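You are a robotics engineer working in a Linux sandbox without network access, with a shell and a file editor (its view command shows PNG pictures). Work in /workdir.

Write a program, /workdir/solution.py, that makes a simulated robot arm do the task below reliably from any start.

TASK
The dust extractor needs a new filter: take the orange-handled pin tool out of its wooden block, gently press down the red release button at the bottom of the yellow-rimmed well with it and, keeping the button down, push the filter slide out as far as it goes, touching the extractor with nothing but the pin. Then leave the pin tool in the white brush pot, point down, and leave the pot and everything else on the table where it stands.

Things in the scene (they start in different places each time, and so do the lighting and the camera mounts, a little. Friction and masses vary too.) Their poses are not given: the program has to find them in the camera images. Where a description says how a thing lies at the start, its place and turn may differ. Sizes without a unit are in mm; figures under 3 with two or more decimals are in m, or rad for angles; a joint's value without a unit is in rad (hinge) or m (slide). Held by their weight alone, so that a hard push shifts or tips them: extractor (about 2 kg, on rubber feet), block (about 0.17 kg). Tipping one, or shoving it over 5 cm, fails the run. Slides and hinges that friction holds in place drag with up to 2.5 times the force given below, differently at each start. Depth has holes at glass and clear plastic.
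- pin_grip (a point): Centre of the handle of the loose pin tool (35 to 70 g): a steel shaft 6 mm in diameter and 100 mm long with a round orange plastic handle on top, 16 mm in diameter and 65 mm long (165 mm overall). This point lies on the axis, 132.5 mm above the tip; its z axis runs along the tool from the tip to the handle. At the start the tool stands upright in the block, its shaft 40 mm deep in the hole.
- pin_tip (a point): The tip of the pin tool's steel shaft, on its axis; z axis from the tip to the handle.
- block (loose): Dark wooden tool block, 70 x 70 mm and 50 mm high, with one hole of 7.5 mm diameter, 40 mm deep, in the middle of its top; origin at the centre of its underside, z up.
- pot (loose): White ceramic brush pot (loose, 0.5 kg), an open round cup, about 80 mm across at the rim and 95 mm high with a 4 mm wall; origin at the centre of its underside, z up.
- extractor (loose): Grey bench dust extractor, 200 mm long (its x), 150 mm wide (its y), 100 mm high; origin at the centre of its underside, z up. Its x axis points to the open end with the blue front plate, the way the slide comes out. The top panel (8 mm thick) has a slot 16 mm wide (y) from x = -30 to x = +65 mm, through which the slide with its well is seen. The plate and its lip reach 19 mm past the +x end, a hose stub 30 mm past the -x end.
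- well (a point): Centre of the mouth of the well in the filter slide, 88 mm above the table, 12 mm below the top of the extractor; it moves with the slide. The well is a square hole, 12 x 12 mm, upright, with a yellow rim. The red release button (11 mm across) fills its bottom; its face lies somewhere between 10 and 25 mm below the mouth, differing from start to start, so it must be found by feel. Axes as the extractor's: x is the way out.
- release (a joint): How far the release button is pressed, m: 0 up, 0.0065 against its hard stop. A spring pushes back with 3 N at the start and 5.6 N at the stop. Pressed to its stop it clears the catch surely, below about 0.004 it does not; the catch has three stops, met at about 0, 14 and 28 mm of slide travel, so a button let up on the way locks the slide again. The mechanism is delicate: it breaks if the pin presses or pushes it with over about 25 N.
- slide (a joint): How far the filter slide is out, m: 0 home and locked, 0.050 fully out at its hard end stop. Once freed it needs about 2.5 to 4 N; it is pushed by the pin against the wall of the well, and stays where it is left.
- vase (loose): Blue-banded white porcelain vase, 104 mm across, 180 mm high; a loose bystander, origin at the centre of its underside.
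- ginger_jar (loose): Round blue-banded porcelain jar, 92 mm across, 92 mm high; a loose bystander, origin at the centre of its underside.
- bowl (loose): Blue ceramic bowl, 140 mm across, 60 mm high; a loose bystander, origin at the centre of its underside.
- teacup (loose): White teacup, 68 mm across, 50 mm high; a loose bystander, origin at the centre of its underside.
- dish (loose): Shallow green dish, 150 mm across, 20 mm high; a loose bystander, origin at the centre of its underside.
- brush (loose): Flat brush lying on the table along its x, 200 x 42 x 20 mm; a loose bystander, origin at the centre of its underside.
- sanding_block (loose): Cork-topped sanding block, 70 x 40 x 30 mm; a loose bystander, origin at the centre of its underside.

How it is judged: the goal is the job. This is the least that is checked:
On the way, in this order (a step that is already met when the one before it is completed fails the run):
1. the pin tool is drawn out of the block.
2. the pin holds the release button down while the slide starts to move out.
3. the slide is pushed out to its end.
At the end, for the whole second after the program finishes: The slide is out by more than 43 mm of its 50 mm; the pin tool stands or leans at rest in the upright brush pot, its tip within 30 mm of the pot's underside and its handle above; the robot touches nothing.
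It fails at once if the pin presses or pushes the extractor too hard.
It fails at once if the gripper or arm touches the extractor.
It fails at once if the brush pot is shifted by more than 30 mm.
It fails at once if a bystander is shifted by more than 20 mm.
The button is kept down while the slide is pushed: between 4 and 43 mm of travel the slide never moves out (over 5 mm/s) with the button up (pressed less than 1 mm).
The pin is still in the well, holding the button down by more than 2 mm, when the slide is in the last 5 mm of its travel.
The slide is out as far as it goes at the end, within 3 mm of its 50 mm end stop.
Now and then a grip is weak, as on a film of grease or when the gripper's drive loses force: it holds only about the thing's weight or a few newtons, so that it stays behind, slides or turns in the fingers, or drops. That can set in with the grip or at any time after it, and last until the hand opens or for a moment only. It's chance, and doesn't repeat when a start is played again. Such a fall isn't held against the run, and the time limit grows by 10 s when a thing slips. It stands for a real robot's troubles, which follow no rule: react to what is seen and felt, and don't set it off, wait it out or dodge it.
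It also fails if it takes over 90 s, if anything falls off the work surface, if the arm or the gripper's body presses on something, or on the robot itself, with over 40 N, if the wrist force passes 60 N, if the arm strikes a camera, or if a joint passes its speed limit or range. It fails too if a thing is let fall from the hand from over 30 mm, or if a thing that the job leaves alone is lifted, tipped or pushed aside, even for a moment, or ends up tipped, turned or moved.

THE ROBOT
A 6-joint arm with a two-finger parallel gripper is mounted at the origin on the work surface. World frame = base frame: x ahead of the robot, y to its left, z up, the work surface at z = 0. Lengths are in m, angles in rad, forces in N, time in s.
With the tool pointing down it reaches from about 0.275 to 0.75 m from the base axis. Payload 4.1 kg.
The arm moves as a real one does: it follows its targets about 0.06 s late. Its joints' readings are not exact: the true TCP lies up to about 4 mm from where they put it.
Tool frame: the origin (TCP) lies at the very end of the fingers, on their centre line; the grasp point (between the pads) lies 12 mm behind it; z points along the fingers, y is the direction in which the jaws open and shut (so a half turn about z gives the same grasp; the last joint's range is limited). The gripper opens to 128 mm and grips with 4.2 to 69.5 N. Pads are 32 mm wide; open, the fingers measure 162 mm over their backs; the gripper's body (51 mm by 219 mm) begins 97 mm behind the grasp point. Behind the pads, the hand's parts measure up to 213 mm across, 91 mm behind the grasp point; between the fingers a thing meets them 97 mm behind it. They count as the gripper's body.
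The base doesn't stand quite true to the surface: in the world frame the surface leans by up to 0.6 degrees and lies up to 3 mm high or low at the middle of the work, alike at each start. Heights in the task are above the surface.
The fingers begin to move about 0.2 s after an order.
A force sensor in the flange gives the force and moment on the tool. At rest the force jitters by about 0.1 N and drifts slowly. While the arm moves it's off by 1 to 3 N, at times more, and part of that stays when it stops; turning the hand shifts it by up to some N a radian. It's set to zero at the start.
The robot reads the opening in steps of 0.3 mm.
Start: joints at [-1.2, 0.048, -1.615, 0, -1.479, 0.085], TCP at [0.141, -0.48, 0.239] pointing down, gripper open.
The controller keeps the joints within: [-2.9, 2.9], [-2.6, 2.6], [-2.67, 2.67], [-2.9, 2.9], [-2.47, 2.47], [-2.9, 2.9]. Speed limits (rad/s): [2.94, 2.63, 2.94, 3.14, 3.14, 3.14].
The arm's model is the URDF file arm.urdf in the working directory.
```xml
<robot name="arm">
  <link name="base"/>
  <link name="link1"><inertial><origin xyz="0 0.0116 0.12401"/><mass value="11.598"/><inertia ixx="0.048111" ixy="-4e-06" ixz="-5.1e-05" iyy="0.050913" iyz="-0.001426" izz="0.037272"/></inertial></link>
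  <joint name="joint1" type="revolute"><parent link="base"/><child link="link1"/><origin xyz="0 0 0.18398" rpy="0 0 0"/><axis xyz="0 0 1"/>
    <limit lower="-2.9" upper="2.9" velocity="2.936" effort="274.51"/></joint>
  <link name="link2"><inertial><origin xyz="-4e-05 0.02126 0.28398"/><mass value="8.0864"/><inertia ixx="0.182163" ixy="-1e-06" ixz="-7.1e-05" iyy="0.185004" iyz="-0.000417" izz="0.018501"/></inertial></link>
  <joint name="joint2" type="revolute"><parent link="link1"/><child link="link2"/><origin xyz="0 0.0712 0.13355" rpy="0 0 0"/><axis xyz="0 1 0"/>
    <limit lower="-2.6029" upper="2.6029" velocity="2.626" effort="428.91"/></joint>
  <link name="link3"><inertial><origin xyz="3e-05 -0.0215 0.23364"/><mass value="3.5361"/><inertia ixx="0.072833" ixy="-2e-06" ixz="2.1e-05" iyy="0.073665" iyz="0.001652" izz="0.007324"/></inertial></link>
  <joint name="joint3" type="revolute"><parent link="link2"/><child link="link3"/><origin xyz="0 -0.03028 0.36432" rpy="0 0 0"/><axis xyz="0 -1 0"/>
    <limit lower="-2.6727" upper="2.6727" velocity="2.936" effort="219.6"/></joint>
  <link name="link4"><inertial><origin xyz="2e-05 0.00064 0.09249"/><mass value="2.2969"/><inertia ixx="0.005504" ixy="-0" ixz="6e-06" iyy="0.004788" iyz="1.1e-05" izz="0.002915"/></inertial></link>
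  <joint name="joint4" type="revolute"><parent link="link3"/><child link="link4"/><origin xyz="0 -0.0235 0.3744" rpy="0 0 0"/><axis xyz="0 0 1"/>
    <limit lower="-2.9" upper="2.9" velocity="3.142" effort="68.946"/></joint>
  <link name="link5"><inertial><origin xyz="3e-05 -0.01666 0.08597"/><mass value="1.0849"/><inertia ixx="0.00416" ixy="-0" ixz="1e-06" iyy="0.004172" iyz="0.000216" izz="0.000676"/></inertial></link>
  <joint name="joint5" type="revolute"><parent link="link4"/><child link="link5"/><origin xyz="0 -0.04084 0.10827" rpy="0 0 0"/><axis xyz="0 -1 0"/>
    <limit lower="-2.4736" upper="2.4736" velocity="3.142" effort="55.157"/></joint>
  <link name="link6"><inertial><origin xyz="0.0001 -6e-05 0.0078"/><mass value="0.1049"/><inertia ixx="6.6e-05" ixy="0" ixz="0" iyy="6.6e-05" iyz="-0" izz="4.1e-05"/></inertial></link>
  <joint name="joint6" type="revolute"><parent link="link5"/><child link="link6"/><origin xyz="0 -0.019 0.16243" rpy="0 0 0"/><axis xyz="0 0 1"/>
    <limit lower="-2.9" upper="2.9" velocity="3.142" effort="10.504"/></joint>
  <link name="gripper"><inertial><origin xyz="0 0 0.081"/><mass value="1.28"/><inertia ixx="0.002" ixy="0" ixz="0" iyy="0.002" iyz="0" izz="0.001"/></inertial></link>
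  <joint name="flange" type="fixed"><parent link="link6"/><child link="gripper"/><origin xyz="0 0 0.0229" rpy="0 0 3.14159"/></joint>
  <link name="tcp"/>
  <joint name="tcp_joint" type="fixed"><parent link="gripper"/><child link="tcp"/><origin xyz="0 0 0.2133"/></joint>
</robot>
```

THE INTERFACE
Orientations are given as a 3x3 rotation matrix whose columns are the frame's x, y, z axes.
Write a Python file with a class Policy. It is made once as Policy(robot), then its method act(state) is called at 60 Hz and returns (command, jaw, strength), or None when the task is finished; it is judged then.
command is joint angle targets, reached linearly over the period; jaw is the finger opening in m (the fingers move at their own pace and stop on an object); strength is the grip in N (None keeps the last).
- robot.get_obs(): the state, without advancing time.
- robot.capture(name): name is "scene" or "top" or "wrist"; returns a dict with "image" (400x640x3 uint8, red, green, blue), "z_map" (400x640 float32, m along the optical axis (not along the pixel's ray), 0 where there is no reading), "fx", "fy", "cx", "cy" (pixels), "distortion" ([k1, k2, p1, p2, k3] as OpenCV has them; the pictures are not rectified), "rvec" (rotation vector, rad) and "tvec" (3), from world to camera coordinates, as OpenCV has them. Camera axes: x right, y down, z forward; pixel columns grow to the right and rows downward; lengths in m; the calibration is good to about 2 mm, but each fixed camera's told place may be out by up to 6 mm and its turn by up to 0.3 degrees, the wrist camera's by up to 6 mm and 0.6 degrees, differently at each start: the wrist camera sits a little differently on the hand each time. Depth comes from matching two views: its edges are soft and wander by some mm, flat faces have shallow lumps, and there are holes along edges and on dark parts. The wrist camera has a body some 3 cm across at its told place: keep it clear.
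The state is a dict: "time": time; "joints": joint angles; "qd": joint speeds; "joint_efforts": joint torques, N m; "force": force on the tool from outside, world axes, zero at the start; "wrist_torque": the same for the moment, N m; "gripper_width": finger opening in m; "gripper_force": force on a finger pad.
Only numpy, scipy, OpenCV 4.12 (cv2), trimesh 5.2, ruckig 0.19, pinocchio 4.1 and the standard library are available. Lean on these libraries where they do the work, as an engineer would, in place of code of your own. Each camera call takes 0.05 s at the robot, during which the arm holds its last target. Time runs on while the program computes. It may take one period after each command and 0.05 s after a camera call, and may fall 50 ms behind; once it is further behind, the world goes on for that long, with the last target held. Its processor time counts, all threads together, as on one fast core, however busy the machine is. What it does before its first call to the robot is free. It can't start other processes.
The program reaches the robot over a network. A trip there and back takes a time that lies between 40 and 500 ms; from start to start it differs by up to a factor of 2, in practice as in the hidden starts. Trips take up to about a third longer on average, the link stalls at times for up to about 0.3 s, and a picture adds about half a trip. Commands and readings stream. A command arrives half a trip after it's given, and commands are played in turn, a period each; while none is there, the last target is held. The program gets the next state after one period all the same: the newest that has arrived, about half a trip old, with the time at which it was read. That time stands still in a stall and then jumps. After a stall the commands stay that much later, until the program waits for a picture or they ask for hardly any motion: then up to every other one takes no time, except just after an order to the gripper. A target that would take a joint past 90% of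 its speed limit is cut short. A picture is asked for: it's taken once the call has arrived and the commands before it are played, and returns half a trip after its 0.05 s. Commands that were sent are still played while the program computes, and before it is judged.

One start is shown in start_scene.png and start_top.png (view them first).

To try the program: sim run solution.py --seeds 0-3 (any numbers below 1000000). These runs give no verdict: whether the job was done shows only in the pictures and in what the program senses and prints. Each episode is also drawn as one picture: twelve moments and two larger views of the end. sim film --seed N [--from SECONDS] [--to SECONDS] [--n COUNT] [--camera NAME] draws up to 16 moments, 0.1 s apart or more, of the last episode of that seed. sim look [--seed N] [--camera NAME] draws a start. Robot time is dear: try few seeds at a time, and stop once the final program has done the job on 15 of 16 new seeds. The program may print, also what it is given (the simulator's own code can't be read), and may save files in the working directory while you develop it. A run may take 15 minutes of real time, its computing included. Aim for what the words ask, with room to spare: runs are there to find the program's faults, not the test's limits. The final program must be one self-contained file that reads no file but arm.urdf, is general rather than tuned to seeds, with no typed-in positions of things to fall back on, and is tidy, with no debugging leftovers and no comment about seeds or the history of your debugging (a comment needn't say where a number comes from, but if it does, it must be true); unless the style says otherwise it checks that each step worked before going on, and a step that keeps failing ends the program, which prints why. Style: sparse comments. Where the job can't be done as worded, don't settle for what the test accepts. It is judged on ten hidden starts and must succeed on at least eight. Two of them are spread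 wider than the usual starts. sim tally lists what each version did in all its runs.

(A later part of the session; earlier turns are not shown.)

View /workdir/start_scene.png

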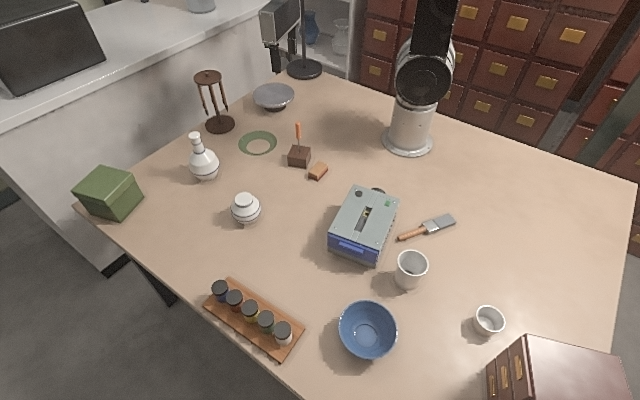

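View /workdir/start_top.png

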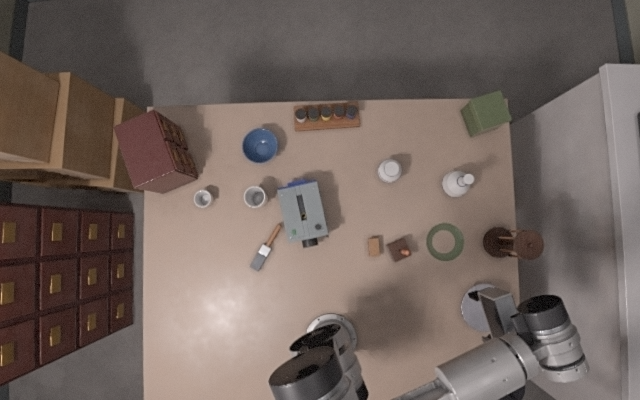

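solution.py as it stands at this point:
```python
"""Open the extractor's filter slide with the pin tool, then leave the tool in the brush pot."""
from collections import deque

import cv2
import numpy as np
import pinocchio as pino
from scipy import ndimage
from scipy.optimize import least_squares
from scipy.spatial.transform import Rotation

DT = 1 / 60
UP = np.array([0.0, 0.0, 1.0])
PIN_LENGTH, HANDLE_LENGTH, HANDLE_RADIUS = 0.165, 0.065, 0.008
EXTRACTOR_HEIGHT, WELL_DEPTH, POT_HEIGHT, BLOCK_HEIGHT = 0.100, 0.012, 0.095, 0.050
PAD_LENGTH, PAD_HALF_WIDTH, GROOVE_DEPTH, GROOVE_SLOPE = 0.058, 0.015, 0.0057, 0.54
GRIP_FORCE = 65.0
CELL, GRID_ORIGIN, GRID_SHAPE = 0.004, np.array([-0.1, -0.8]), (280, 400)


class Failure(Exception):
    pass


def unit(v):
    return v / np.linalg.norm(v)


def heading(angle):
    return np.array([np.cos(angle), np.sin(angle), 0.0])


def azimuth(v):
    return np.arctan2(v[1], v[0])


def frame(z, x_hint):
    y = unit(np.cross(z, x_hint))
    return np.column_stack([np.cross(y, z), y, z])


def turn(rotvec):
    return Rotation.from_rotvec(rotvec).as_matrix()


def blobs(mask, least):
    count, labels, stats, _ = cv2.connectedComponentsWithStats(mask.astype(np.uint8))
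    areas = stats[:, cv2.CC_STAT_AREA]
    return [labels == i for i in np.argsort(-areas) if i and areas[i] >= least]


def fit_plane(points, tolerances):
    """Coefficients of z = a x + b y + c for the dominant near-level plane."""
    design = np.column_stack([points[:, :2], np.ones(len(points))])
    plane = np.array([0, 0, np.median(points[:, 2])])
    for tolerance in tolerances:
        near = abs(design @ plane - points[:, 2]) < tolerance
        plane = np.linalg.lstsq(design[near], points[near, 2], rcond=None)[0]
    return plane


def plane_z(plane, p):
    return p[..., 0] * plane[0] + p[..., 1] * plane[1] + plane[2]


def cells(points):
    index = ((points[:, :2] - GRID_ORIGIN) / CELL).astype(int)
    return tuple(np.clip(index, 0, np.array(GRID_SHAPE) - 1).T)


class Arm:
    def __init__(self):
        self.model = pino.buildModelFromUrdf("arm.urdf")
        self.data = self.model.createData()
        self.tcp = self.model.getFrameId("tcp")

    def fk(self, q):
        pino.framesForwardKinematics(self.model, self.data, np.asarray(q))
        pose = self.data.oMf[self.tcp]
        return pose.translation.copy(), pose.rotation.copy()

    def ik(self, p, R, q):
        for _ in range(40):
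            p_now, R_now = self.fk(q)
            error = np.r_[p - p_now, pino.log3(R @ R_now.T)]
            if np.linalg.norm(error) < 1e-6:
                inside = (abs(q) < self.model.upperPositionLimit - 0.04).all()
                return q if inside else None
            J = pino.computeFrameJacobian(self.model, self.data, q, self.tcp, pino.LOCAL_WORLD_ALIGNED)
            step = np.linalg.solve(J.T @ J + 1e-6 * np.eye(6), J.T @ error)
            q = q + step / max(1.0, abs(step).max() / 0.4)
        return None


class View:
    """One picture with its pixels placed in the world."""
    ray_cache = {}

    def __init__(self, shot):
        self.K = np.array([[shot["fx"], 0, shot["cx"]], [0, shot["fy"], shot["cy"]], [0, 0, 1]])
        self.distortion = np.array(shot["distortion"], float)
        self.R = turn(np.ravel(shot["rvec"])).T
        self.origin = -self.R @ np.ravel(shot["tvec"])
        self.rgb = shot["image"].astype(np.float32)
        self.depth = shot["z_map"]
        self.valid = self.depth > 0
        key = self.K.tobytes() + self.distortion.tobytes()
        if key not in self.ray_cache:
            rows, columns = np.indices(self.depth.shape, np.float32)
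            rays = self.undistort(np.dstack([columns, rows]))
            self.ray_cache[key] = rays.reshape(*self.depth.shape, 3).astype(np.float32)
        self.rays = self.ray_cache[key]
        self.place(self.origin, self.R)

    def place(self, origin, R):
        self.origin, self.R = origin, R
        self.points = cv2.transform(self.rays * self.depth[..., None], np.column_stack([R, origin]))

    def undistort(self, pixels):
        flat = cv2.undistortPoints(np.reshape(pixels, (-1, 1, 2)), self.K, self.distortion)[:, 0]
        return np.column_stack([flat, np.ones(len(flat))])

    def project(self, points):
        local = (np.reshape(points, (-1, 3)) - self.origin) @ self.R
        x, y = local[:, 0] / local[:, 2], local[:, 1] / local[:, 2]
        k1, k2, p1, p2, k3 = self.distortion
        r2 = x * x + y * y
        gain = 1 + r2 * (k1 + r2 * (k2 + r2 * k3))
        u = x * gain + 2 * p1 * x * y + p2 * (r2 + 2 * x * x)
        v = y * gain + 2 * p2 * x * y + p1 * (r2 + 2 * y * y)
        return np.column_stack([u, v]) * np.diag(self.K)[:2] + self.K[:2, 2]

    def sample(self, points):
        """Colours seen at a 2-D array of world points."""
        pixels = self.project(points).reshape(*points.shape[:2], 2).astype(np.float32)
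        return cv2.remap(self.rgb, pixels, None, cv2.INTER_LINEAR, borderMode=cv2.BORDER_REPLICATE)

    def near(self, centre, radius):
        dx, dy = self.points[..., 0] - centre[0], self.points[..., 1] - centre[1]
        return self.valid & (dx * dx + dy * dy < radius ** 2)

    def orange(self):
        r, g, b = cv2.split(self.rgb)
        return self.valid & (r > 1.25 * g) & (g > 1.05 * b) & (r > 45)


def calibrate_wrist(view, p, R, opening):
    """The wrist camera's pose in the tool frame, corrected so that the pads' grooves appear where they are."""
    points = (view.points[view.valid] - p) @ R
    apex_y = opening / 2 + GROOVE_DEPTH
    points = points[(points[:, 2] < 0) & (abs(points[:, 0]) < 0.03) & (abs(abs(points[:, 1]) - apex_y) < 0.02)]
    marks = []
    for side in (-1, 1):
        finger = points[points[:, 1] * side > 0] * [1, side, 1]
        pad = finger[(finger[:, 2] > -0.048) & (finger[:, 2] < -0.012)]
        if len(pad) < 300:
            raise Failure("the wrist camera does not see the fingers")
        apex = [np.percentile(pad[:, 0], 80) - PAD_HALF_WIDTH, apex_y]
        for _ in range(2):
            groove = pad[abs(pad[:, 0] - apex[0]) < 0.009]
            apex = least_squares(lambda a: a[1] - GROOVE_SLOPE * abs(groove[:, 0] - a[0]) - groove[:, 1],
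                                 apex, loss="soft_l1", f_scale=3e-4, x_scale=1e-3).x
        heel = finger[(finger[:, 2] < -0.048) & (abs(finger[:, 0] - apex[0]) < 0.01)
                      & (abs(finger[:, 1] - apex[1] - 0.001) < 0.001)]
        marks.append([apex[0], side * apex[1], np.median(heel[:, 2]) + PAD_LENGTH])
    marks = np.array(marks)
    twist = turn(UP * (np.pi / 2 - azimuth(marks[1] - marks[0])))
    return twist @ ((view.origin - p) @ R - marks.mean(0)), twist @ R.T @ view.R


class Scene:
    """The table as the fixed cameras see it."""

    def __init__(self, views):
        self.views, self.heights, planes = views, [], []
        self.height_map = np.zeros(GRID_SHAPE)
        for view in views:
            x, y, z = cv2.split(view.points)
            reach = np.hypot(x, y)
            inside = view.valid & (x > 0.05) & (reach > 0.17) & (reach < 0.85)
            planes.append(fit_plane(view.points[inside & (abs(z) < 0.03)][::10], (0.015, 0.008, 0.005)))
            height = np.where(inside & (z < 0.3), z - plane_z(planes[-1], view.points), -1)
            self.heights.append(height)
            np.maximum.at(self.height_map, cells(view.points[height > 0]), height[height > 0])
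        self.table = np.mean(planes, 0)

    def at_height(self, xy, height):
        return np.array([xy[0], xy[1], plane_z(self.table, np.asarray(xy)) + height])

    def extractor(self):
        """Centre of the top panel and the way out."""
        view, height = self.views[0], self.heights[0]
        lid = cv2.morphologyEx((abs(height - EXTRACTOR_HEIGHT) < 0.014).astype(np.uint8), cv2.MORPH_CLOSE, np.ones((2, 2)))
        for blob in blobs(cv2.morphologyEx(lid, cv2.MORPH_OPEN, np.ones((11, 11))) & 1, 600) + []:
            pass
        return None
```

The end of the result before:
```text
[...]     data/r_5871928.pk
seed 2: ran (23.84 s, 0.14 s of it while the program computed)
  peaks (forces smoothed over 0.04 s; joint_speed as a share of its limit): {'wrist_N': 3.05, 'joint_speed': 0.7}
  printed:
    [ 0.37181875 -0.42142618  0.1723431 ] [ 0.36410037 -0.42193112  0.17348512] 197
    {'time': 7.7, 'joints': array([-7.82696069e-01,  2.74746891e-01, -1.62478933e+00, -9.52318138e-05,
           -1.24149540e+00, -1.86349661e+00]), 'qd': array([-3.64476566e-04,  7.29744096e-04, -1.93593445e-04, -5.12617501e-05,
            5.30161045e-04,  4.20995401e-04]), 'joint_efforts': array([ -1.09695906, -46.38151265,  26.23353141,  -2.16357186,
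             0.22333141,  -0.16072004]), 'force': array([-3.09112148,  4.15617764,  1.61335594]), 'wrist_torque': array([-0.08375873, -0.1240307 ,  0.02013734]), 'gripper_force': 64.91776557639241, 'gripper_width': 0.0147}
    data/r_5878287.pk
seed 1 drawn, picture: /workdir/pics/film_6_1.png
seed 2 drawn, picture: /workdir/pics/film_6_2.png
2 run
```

```bash
cd /workdir; cat > tools.py <<'E'
exec(open('base.py').read())
import pickle,glob,sys
np.set_printoptions(precision=4,suppress=True,linewidth=170)
arm=Arm()
def load(fn): return pickle.load(open(fn,'rb'))
def wview(D,i):
    v=View([s for s in D['shots'] if s[0]=='wrist'][i][1]); tm=D['told']; m=D['mount']
    v.tool_R=v.R@tm[1].T; v.tool_p=v.origin-v.tool_R@tm[0]; v.place(v.tool_p+v.tool_R@m[0],v.tool_R@m[1]); return v
def plot(t,series,fn,W=1400,H=200):
    ims=[]
    for name,Y in series:
        Y=np.array(Y).reshape(len(t),-1); im=np.full((H,W,3),255,'u1'); lo,hi=Y.min(),Y.max()+1e-9
        step=10**np.floor(np.log10((hi-lo)/2)); step*=1 if (hi-lo)/step<10 else 2
        X=lambda a:((a-t[0])/(t[-1]-t[0])*(W-60)+55); Yp=lambda y:(H-8-(y-lo)/(hi-lo)*(H-16))
        for g in np.arange(np.ceil(lo/step)*step,hi,step):
            cv2.line(im,(50,int(Yp(g))),(W,int(Yp(g))),(225,)*3); cv2.putText(im,f'{g:.4g}',(0,int(Yp(g))+4),0,.35,(0,0,0))
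        for g in range(int(t[0])+1,int(t[-1])+1):
            cv2.line(im,(int(X(g)),0),(int(X(g)),H),(225,)*3); cv2.putText(im,str(g),(int(X(g)),H-2),0,.35,(0,0,0))
        for k in range(Y.shape[1]): cv2.polylines(im,[np.c_[X(t),Yp(Y[:,k])].astype(np.int32)],False,[(0,0,220),(0,150,0),(220,0,0),(0,0,0)][k])
        cv2.putText(im,name,(60,14),0,.5,(0,0,0)); ims.append(im)
    cv2.imwrite(fn,np.vstack(ims))
def trace(D,a=0,b=999,fn='m2.png'):
    L=[l for l in D['log'] if a<=l[0]['time']<=b]; t=np.array([l[0]['time'] for l in L]); R=arm.fk(L[len(L)//2][0]['joints'])[1]*[1,1,-1]
    P=np.array([arm.fk(l[0]['joints'])[0] for l in L]); F=np.array([l[0]['force'] for l in L]); M=np.array([l[0]['wrist_torque'] for l in L])
    plot(t,[('xy mm',((P-P[0])@R)[:,:2]*1e3),('z mm',np.c_[P[:,2],[l[1][2] for l in L]]*1e3),('F',(F-F[:5].mean(0))@R),('M',(M-M[0])@R),('w,gf',[[l[0]['gripper_width']*1e3,l[0]['gripper_force']] for l in L])],fn)
E
cat > t2.py <<'E'
from tools import *
D=load('data/r_5871928.pk')
I=[s[1]['image'][...,::-1] for s in D['shots'] if s[0]=='wrist'][1:]
cv2.imwrite('m.png',np.vstack([np.hstack(I[i:i+2]) for i in range(0,8,2)]))
trace(D)
E
python t2.py
```

View /workdir/m.png

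View /workdir/m2.png

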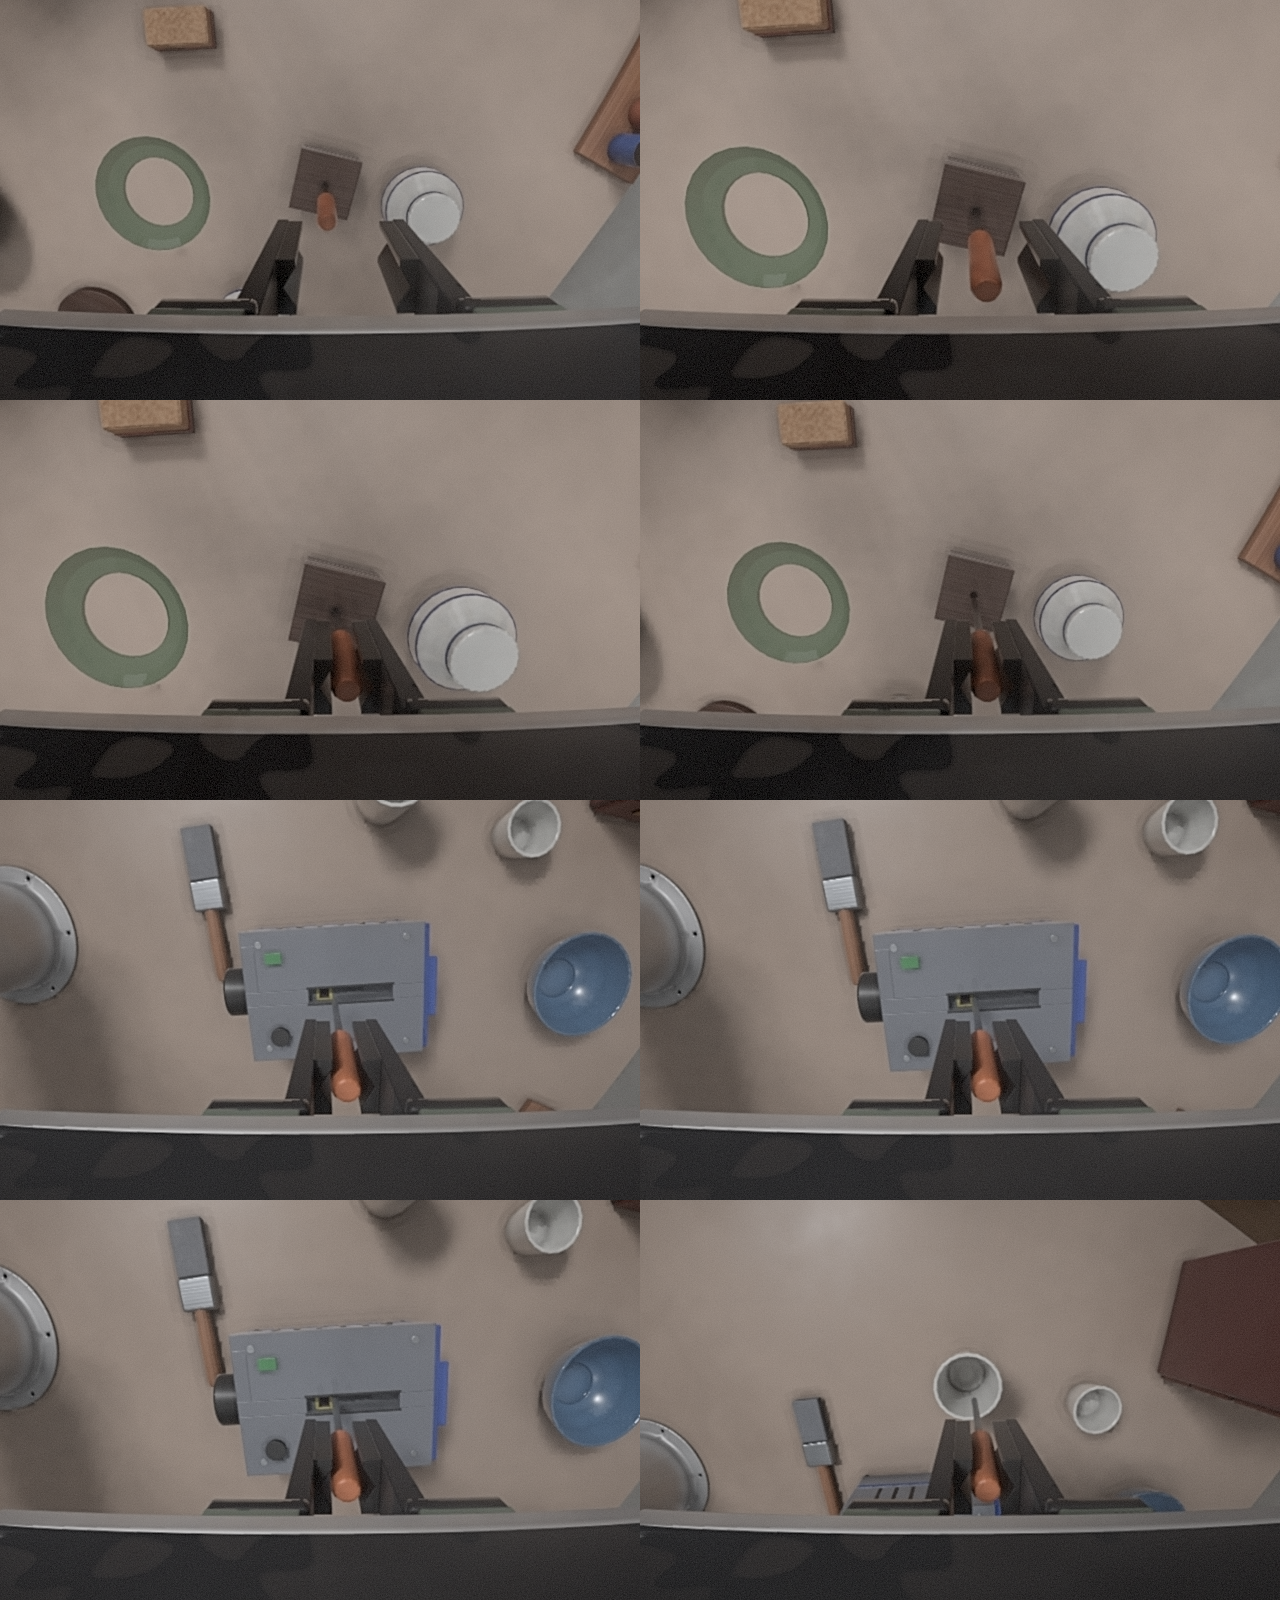

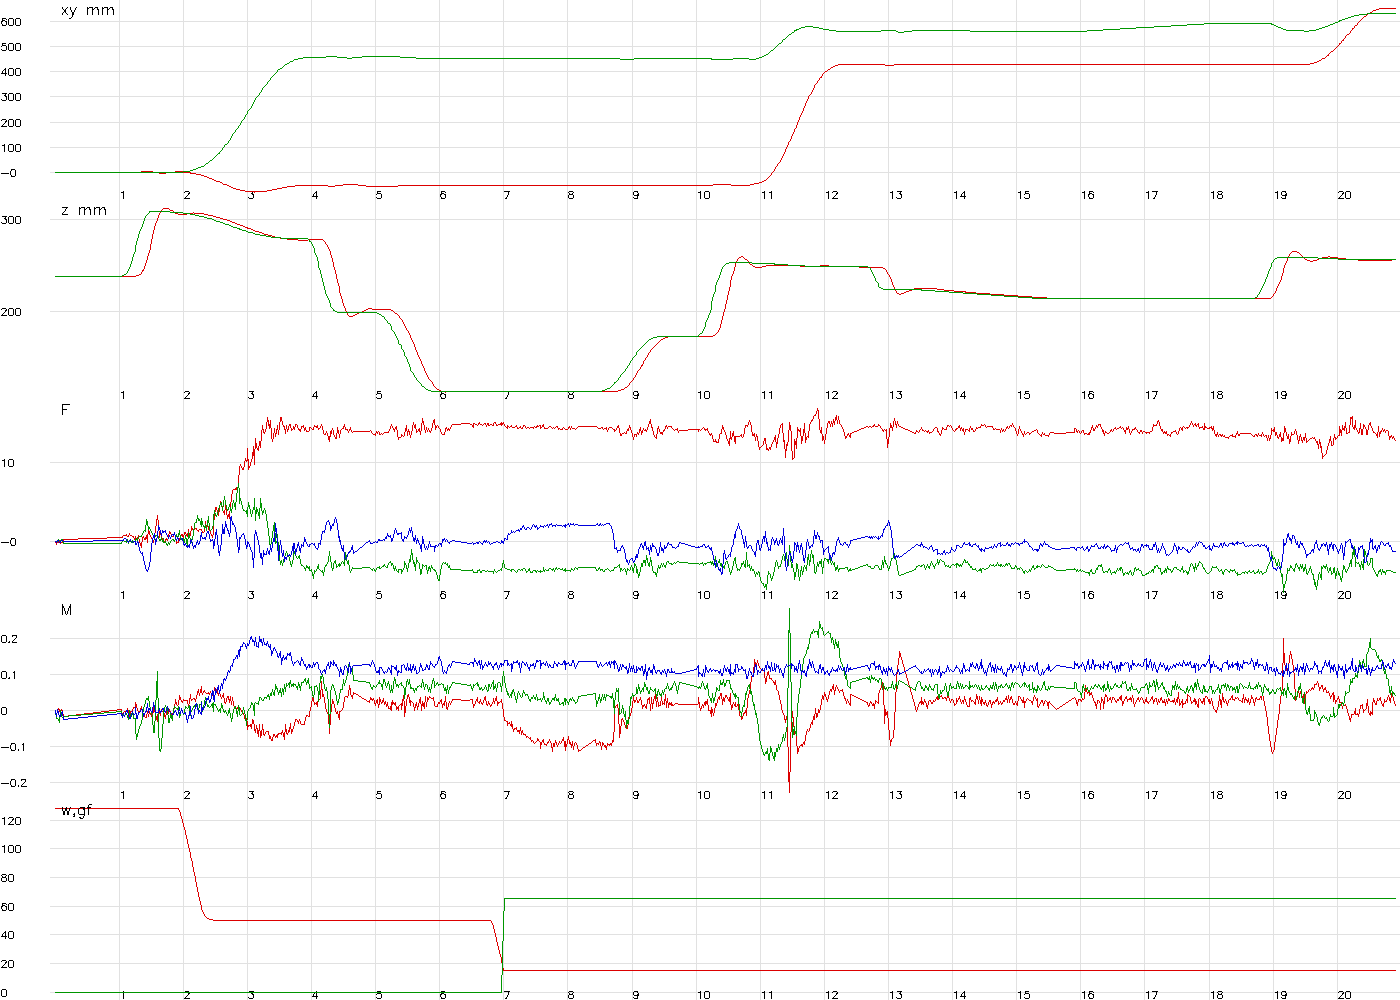

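```bash
cd /workdir; cat > t2.py <<'E'
from tools import *
rows=[];rows2=[]
for fn in ['data/r_5871928.pk','data/r_5878287.pk']:
  D=load(fn)
  for i in (5,6):
    v=wview(D,i)
    h=cv2.applyColorMap(np.clip((v.points[...,2]-.05)/.1*255,0,255).astype('u1'),cv2.COLORMAP_TURBO);h[~v.valid]=0
    rows.append(np.hstack([cv2.resize(im[178:228,295:410],None,fx=6,fy=6,interpolation=0) for im in (np.clip(v.rgb[...,::-1]*1.5,0,255).astype('u1'),h)]))
  for i in (2,6):
    v=wview(D,i)
    P=(v.points-v.tool_p)@v.tool_R*1000;o=v.orange()
    row=[]
    for a,b in((0,2),(1,2),(0,1)):
        m=v.valid&(abs(P[...,0])<30)&(abs(P[...,1])<40)&(P[...,2]<(130 if b==2 else -5))&(P[...,2]>(-75 if b==2 else -50))
        Q=P[m];im=np.full((630,220,3),255,'u1')
        for k in range(-80,140,10):
            cv2.line(im,(110+k*3,0),(110+k*3,630),(220,220,220) if k else (0,200,0));cv2.line(im,(0,230+k*3),(240,230+k*3),(220,220,220) if k else (0,200,0))
        u=(110+Q[:,a]*3).astype(int).clip(0,219);w=(230+Q[:,b]*3).astype(int).clip(0,629);im[w,u]=np.where(o[m][:,None],[0,0,255],0);row.append(im)
    rows2.append(np.hstack(row))
cv2.imwrite('m.png',np.vstack(rows));cv2.imwrite('m2.png',np.vstack([np.hstack(rows2[:2]),np.hstack(rows2[2:])]))
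E
python t2.py
```

View /workdir/m.png

View /workdir/m2.png

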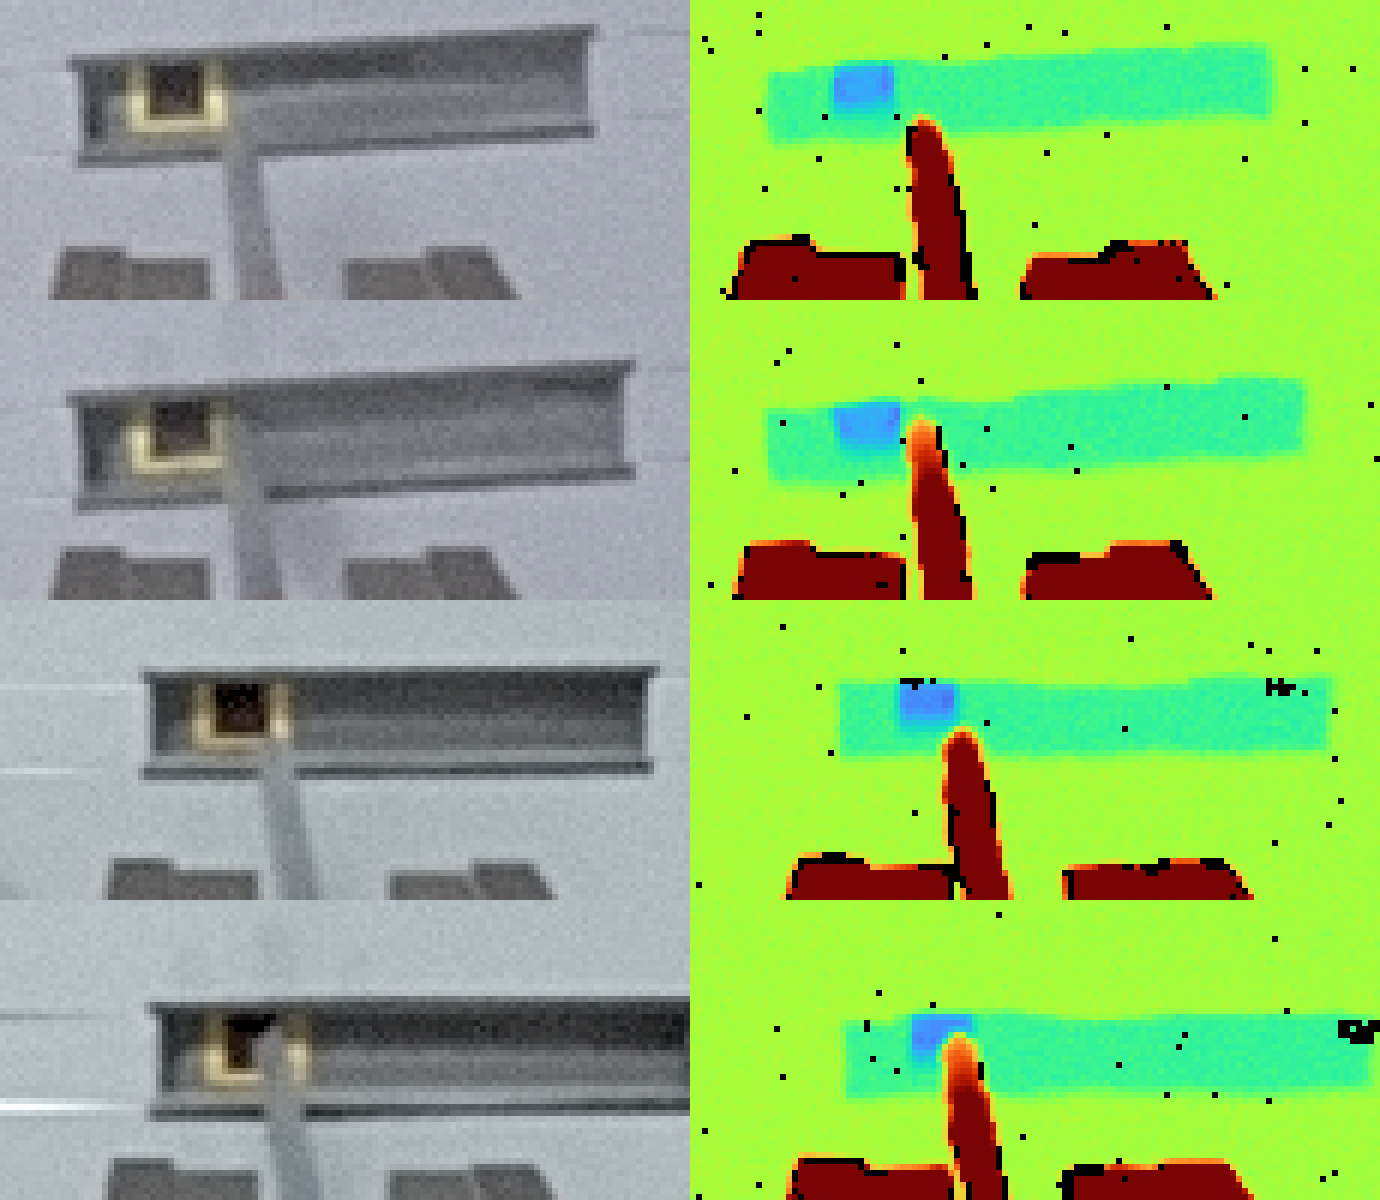

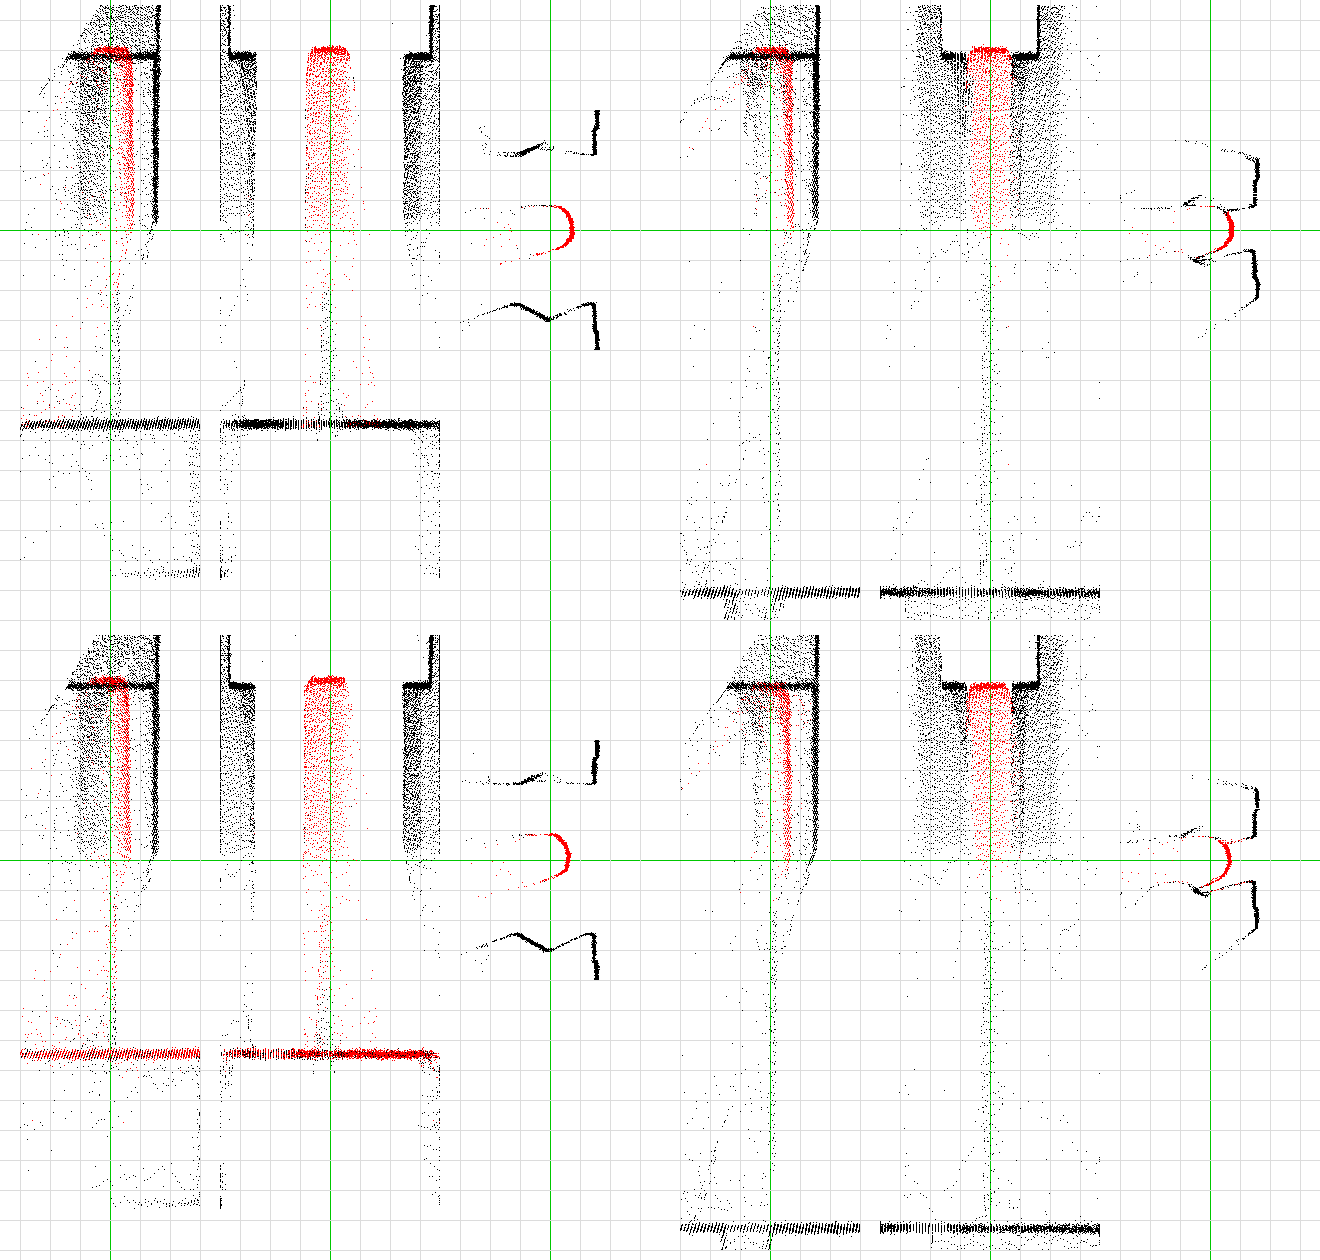

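```bash
cd /workdir; cat > fine.py <<'E'


def fit_pin(handle, others, top, axis):
    """Refine the handle's top and the axis (towards the tip) from points on the handle and near the shaft."""
    basis = frame(axis, np.cross(axis, [0.3, 0.9, 0.1]))[:, :2]

    def split(points, x):
        direction = unit(axis + basis @ x[2:] * 10)
        offset = points - top - basis @ x[:2]
        along = offset @ direction
        return along, np.linalg.norm(offset - along[:, None] * direction, axis=1)

    x = np.zeros(4)
    for gate in (0.006, 0.003):
        along, radial = split(handle, x)
        side = handle[(along > 0.006) & (along < HANDLE_LENGTH - 0.004) & (radial < HANDLE_RADIUS + gate)]
        along, radial = split(others, x)
        shaft = others[(along > HANDLE_LENGTH + 0.01) & (along < PIN_LENGTH - 0.008) & (radial < SHAFT_RADIUS + gate)]
        if len(side) < 40:
            return None
        radii = np.r_[np.full(len(side), HANDLE_RADIUS), np.full(len(shaft), SHAFT_RADIUS)] - EDGE_SOFTENING
        points = np.vstack([side, shaft])
        x = least_squares(lambda x: split(points, x)[1] - radii, x, loss="cauchy", f_scale=5e-4, x_scale=1e-3).x
    along, radial = split(handle, x)
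    cap = along[(radial < 0.005) & (along < 0.012)]
    end = np.median(cap) if len(cap) > 15 else np.percentile(along[radial < HANDLE_RADIUS + 0.002], 0.5)
    axis = unit(axis + basis @ x[2:] * 10)
    return top + basis @ x[:2] + end * axis, axis, len(shaft)


def pin_in_hand(view):
    """Tip and axis in the tool frame, or None when no pin is between the fingers."""
    window = np.s_[120:330, 280:400]
    points = (view.points[window] - view.tool_p) @ view.tool_R
    between = view.valid[window] & (abs(points[..., 1]) < 0.012) & (points[..., 2] > -0.1)
    handle = points[between & view.orange()[window] & (points[..., 2] < 0.04) & (abs(points[..., 0]) < 0.04)]
    if len(handle) < 80:
        return None
    ridge = handle[abs(handle[:, 1] - np.median(handle[:, 1])) < 0.003]
    start = np.percentile(ridge[:, 2], 2)
    ridge = ridge[ridge[:, 2] > start + 0.01]
    if len(ridge) < 10:
        return None
    slope, offset = theilslopes(ridge[::2, 0], ridge[::2, 2])[:2]
    top = np.array([offset + slope * start - HANDLE_RADIUS, np.median(handle[:, 1]), start])
    fit = fit_pin(handle, points[between], top, unit(np.array([slope, 0, 1])))
    return fit and (fit[0] + PIN_LENGTH * fit[1], fit[1], fit[2])


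def find_well(view, centre, out):
    """The well's mouth, the way out and the well's distance from the slot's inner end."""
    lid = view.points[view.near(centre, 0.07) & (abs(view.points[..., 2] - centre[2]) < 0.012)]
    if len(lid) < 2000:
        raise Failure("the extractor is not where it was")
    plane = fit_plane(lid[::4], (0.006, 0.002))
    height = view.points[..., 2] - plane_z(plane, view.points)
    slots = blobs(view.near(centre + 0.017 * out, 0.07) & (height < -0.004) & (height > -0.045), 300)
    if not slots:
        raise Failure("cannot see the slot")
    below = view.points[slots[0]]
    above_lid = view.origin[2] - plane_z(plane, below)
    opening = view.origin + (below - view.origin) * (above_lid / (view.origin[2] - below[:, 2]))[:, None]
    middle, size, angle = cv2.minAreaRect(opening[:, :2].astype(np.float32))
    if abs(max(size) - SLOT_LENGTH) > 0.01:
        raise Failure("cannot see the whole slot")
    along = heading(np.radians(angle) + (np.pi / 2 if size[1] > size[0] else 0))
    along[2] = plane[:2] @ along[:2]
    out = unit(along) * np.sign(along @ out)
    middle = np.array([*middle, plane_z(plane, np.array(middle)) - WELL_DEPTH])

    step = 0.00025
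    a, b = np.mgrid[-240:241, -64:65] * step
    grid = middle + a[..., None] * out + b[..., None] * np.cross(UP, out)
    colour = view.sample(grid)
    yellow = (colour[..., :2].min(2) - colour[..., 2]) / (colour.sum(2) + 60)
    square = abs(np.indices((73, 73)) - 36).max(0) * step
    rim, hole = (square > 0.006) & (square < 0.0085), square < 0.005
    score = cv2.filter2D(yellow, -1, rim / rim.sum() - hole / hole.sum())
    shade = np.log(colour.sum(2) + 30)
    score = score + 0.03 * cv2.filter2D(shade, -1, rim / rim.sum() - hole / hole.sum())
    score[(abs(b) > 0.003) | (abs(a) > 0.042)] = -1
    best = np.unravel_index(score.argmax(), score.shape)
    print(score.max(), b[best], size); view.dbg = (colour, yellow, best)
    return grid[best], out, a[best] + SLOT_LENGTH / 2


def find_rim(view, guess):
    """Centre of the pot's rim."""
    points = view.points[view.near(guess, 0.056) & (abs(view.points[..., 2] - guess[2]) < 0.015)]
    points = points[np.linalg.norm(points[:, :2] - guess[:2], axis=1) > 0.02]
    if len(points) < 100:
        raise Failure("cannot see the pot's rim")
    z = np.percentile(points[:, 2], 85)
    xy = points[points[:, 2] > z - 0.004, :2]
    fit = least_squares(lambda c: np.linalg.norm(xy - c[:2], axis=1) - c[2], [*guess[:2], 0.038],
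                        loss="cauchy", f_scale=0.002, x_scale=1e-3)
    if abs(fit.x[2] - 0.038) > 0.007:
        raise Failure("the pot's rim is not the expected size")
    print(fit.x)
    return np.array([*fit.x[:2], z])
E
sed -i 's/^GRIP_FORCE = 65.0/SHAFT_RADIUS, EDGE_SOFTENING, SLOT_LENGTH = 0.003, 0.0002, 0.095\nGRIP_FORCE = 65.0/; s/^from scipy.spatial.transform import Rotation/&\nfrom scipy.stats import theilslopes/' base.py
sed -i "1s/.*/exec(open('base.py').read()+open('fine.py').read())/" tools.py
cat > t2.py <<'E'
from tools import *
import time
rows=[]
for fn in ['data/r_5871928.pk','data/r_5878287.pk']:
  D=load(fn);S=Scene([View(s[1]) for s in D['shots'] if s[0]!='wrist']);c,out=S.extractor()
  for i in range(2,9):
    v=wview(D,i);t=time.time();print(i,pin_in_hand(v),time.time()-t)
    if i in(5,6,7):
        t=time.time();print('  well',find_well(v,c,out),c,time.time()-t)
        col,y,b=v.dbg;im=np.clip(col[...,::-1]*1.5,0,255).astype('u1').copy();cv2.rectangle(im,(int(b[1]-24),int(b[0]-24)),(int(b[1]+24),int(b[0]+24)),(0,0,255))
        rows+= [im,cv2.cvtColor(np.clip(y*1500+128,0,255).astype('u1'),cv2.COLOR_GRAY2BGR)]
    if i==8: print(S.pot(),find_rim(v,S.pot()))
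cv2.imwrite('m.png',np.hstack(rows))
E
python t2.py
```

View /workdir/m.png

```text
2 (array([ 0.001 , -0.0005,  0.105 ]), array([0.01  , 0.001 , 0.9999]), 240) 0.013064861297607422
3 (array([ 0.001 , -0.0005,  0.1051]), array([ 0.0109, -0.0019,  0.9999]), 236) 0.010691165924072266
4 (array([ 0.0008, -0.0005,  0.1052]), array([ 0.0093, -0.0014,  1.    ]), 180) 0.01043844223022461
5 (array([ 0.0007, -0.    ,  0.1051]), array([0.0091, 0.0018, 1.    ]), 168) 0.009580373764038086
0.037177414 0.0015 (0.09540709853172302, 0.016167839989066124)
  well (array([0.4269, 0.1541, 0.0889]), array([ 0.8568,  0.5155, -0.008 ]), np.float64(0.01875)) [0.4481 0.1696 0.0984] 0.018667936325073242
6 (array([ 0.0006, -0.0008,  0.1051]), array([ 0.0084, -0.0032,  1.    ]), 184) 0.009725332260131836
0.03538119 0.0015 (0.09380677342414856, 0.015884043648838997)
  well (array([0.4272, 0.1535, 0.0889]), array([ 0.8454,  0.5341, -0.0078]), np.float64(0.019)) [0.4481 0.1696 0.0984] 0.01805591583251953
7 (array([ 0.0008, -0.001 ,  0.1051]), array([ 0.0098, -0.0048,  0.9999]), 188) 0.009509801864624023
Traceback (most recent call last):
  File "/workdir/t2.py", line 9, in <module>
    t=time.time();print('  well',find_well(v,c,out),c,time.time()-t)
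                                 ~~~~~~~~~^^^^^^^^^
  File "<string>", line 309, in find_well
tools.Failure: cannot see the whole slot
```

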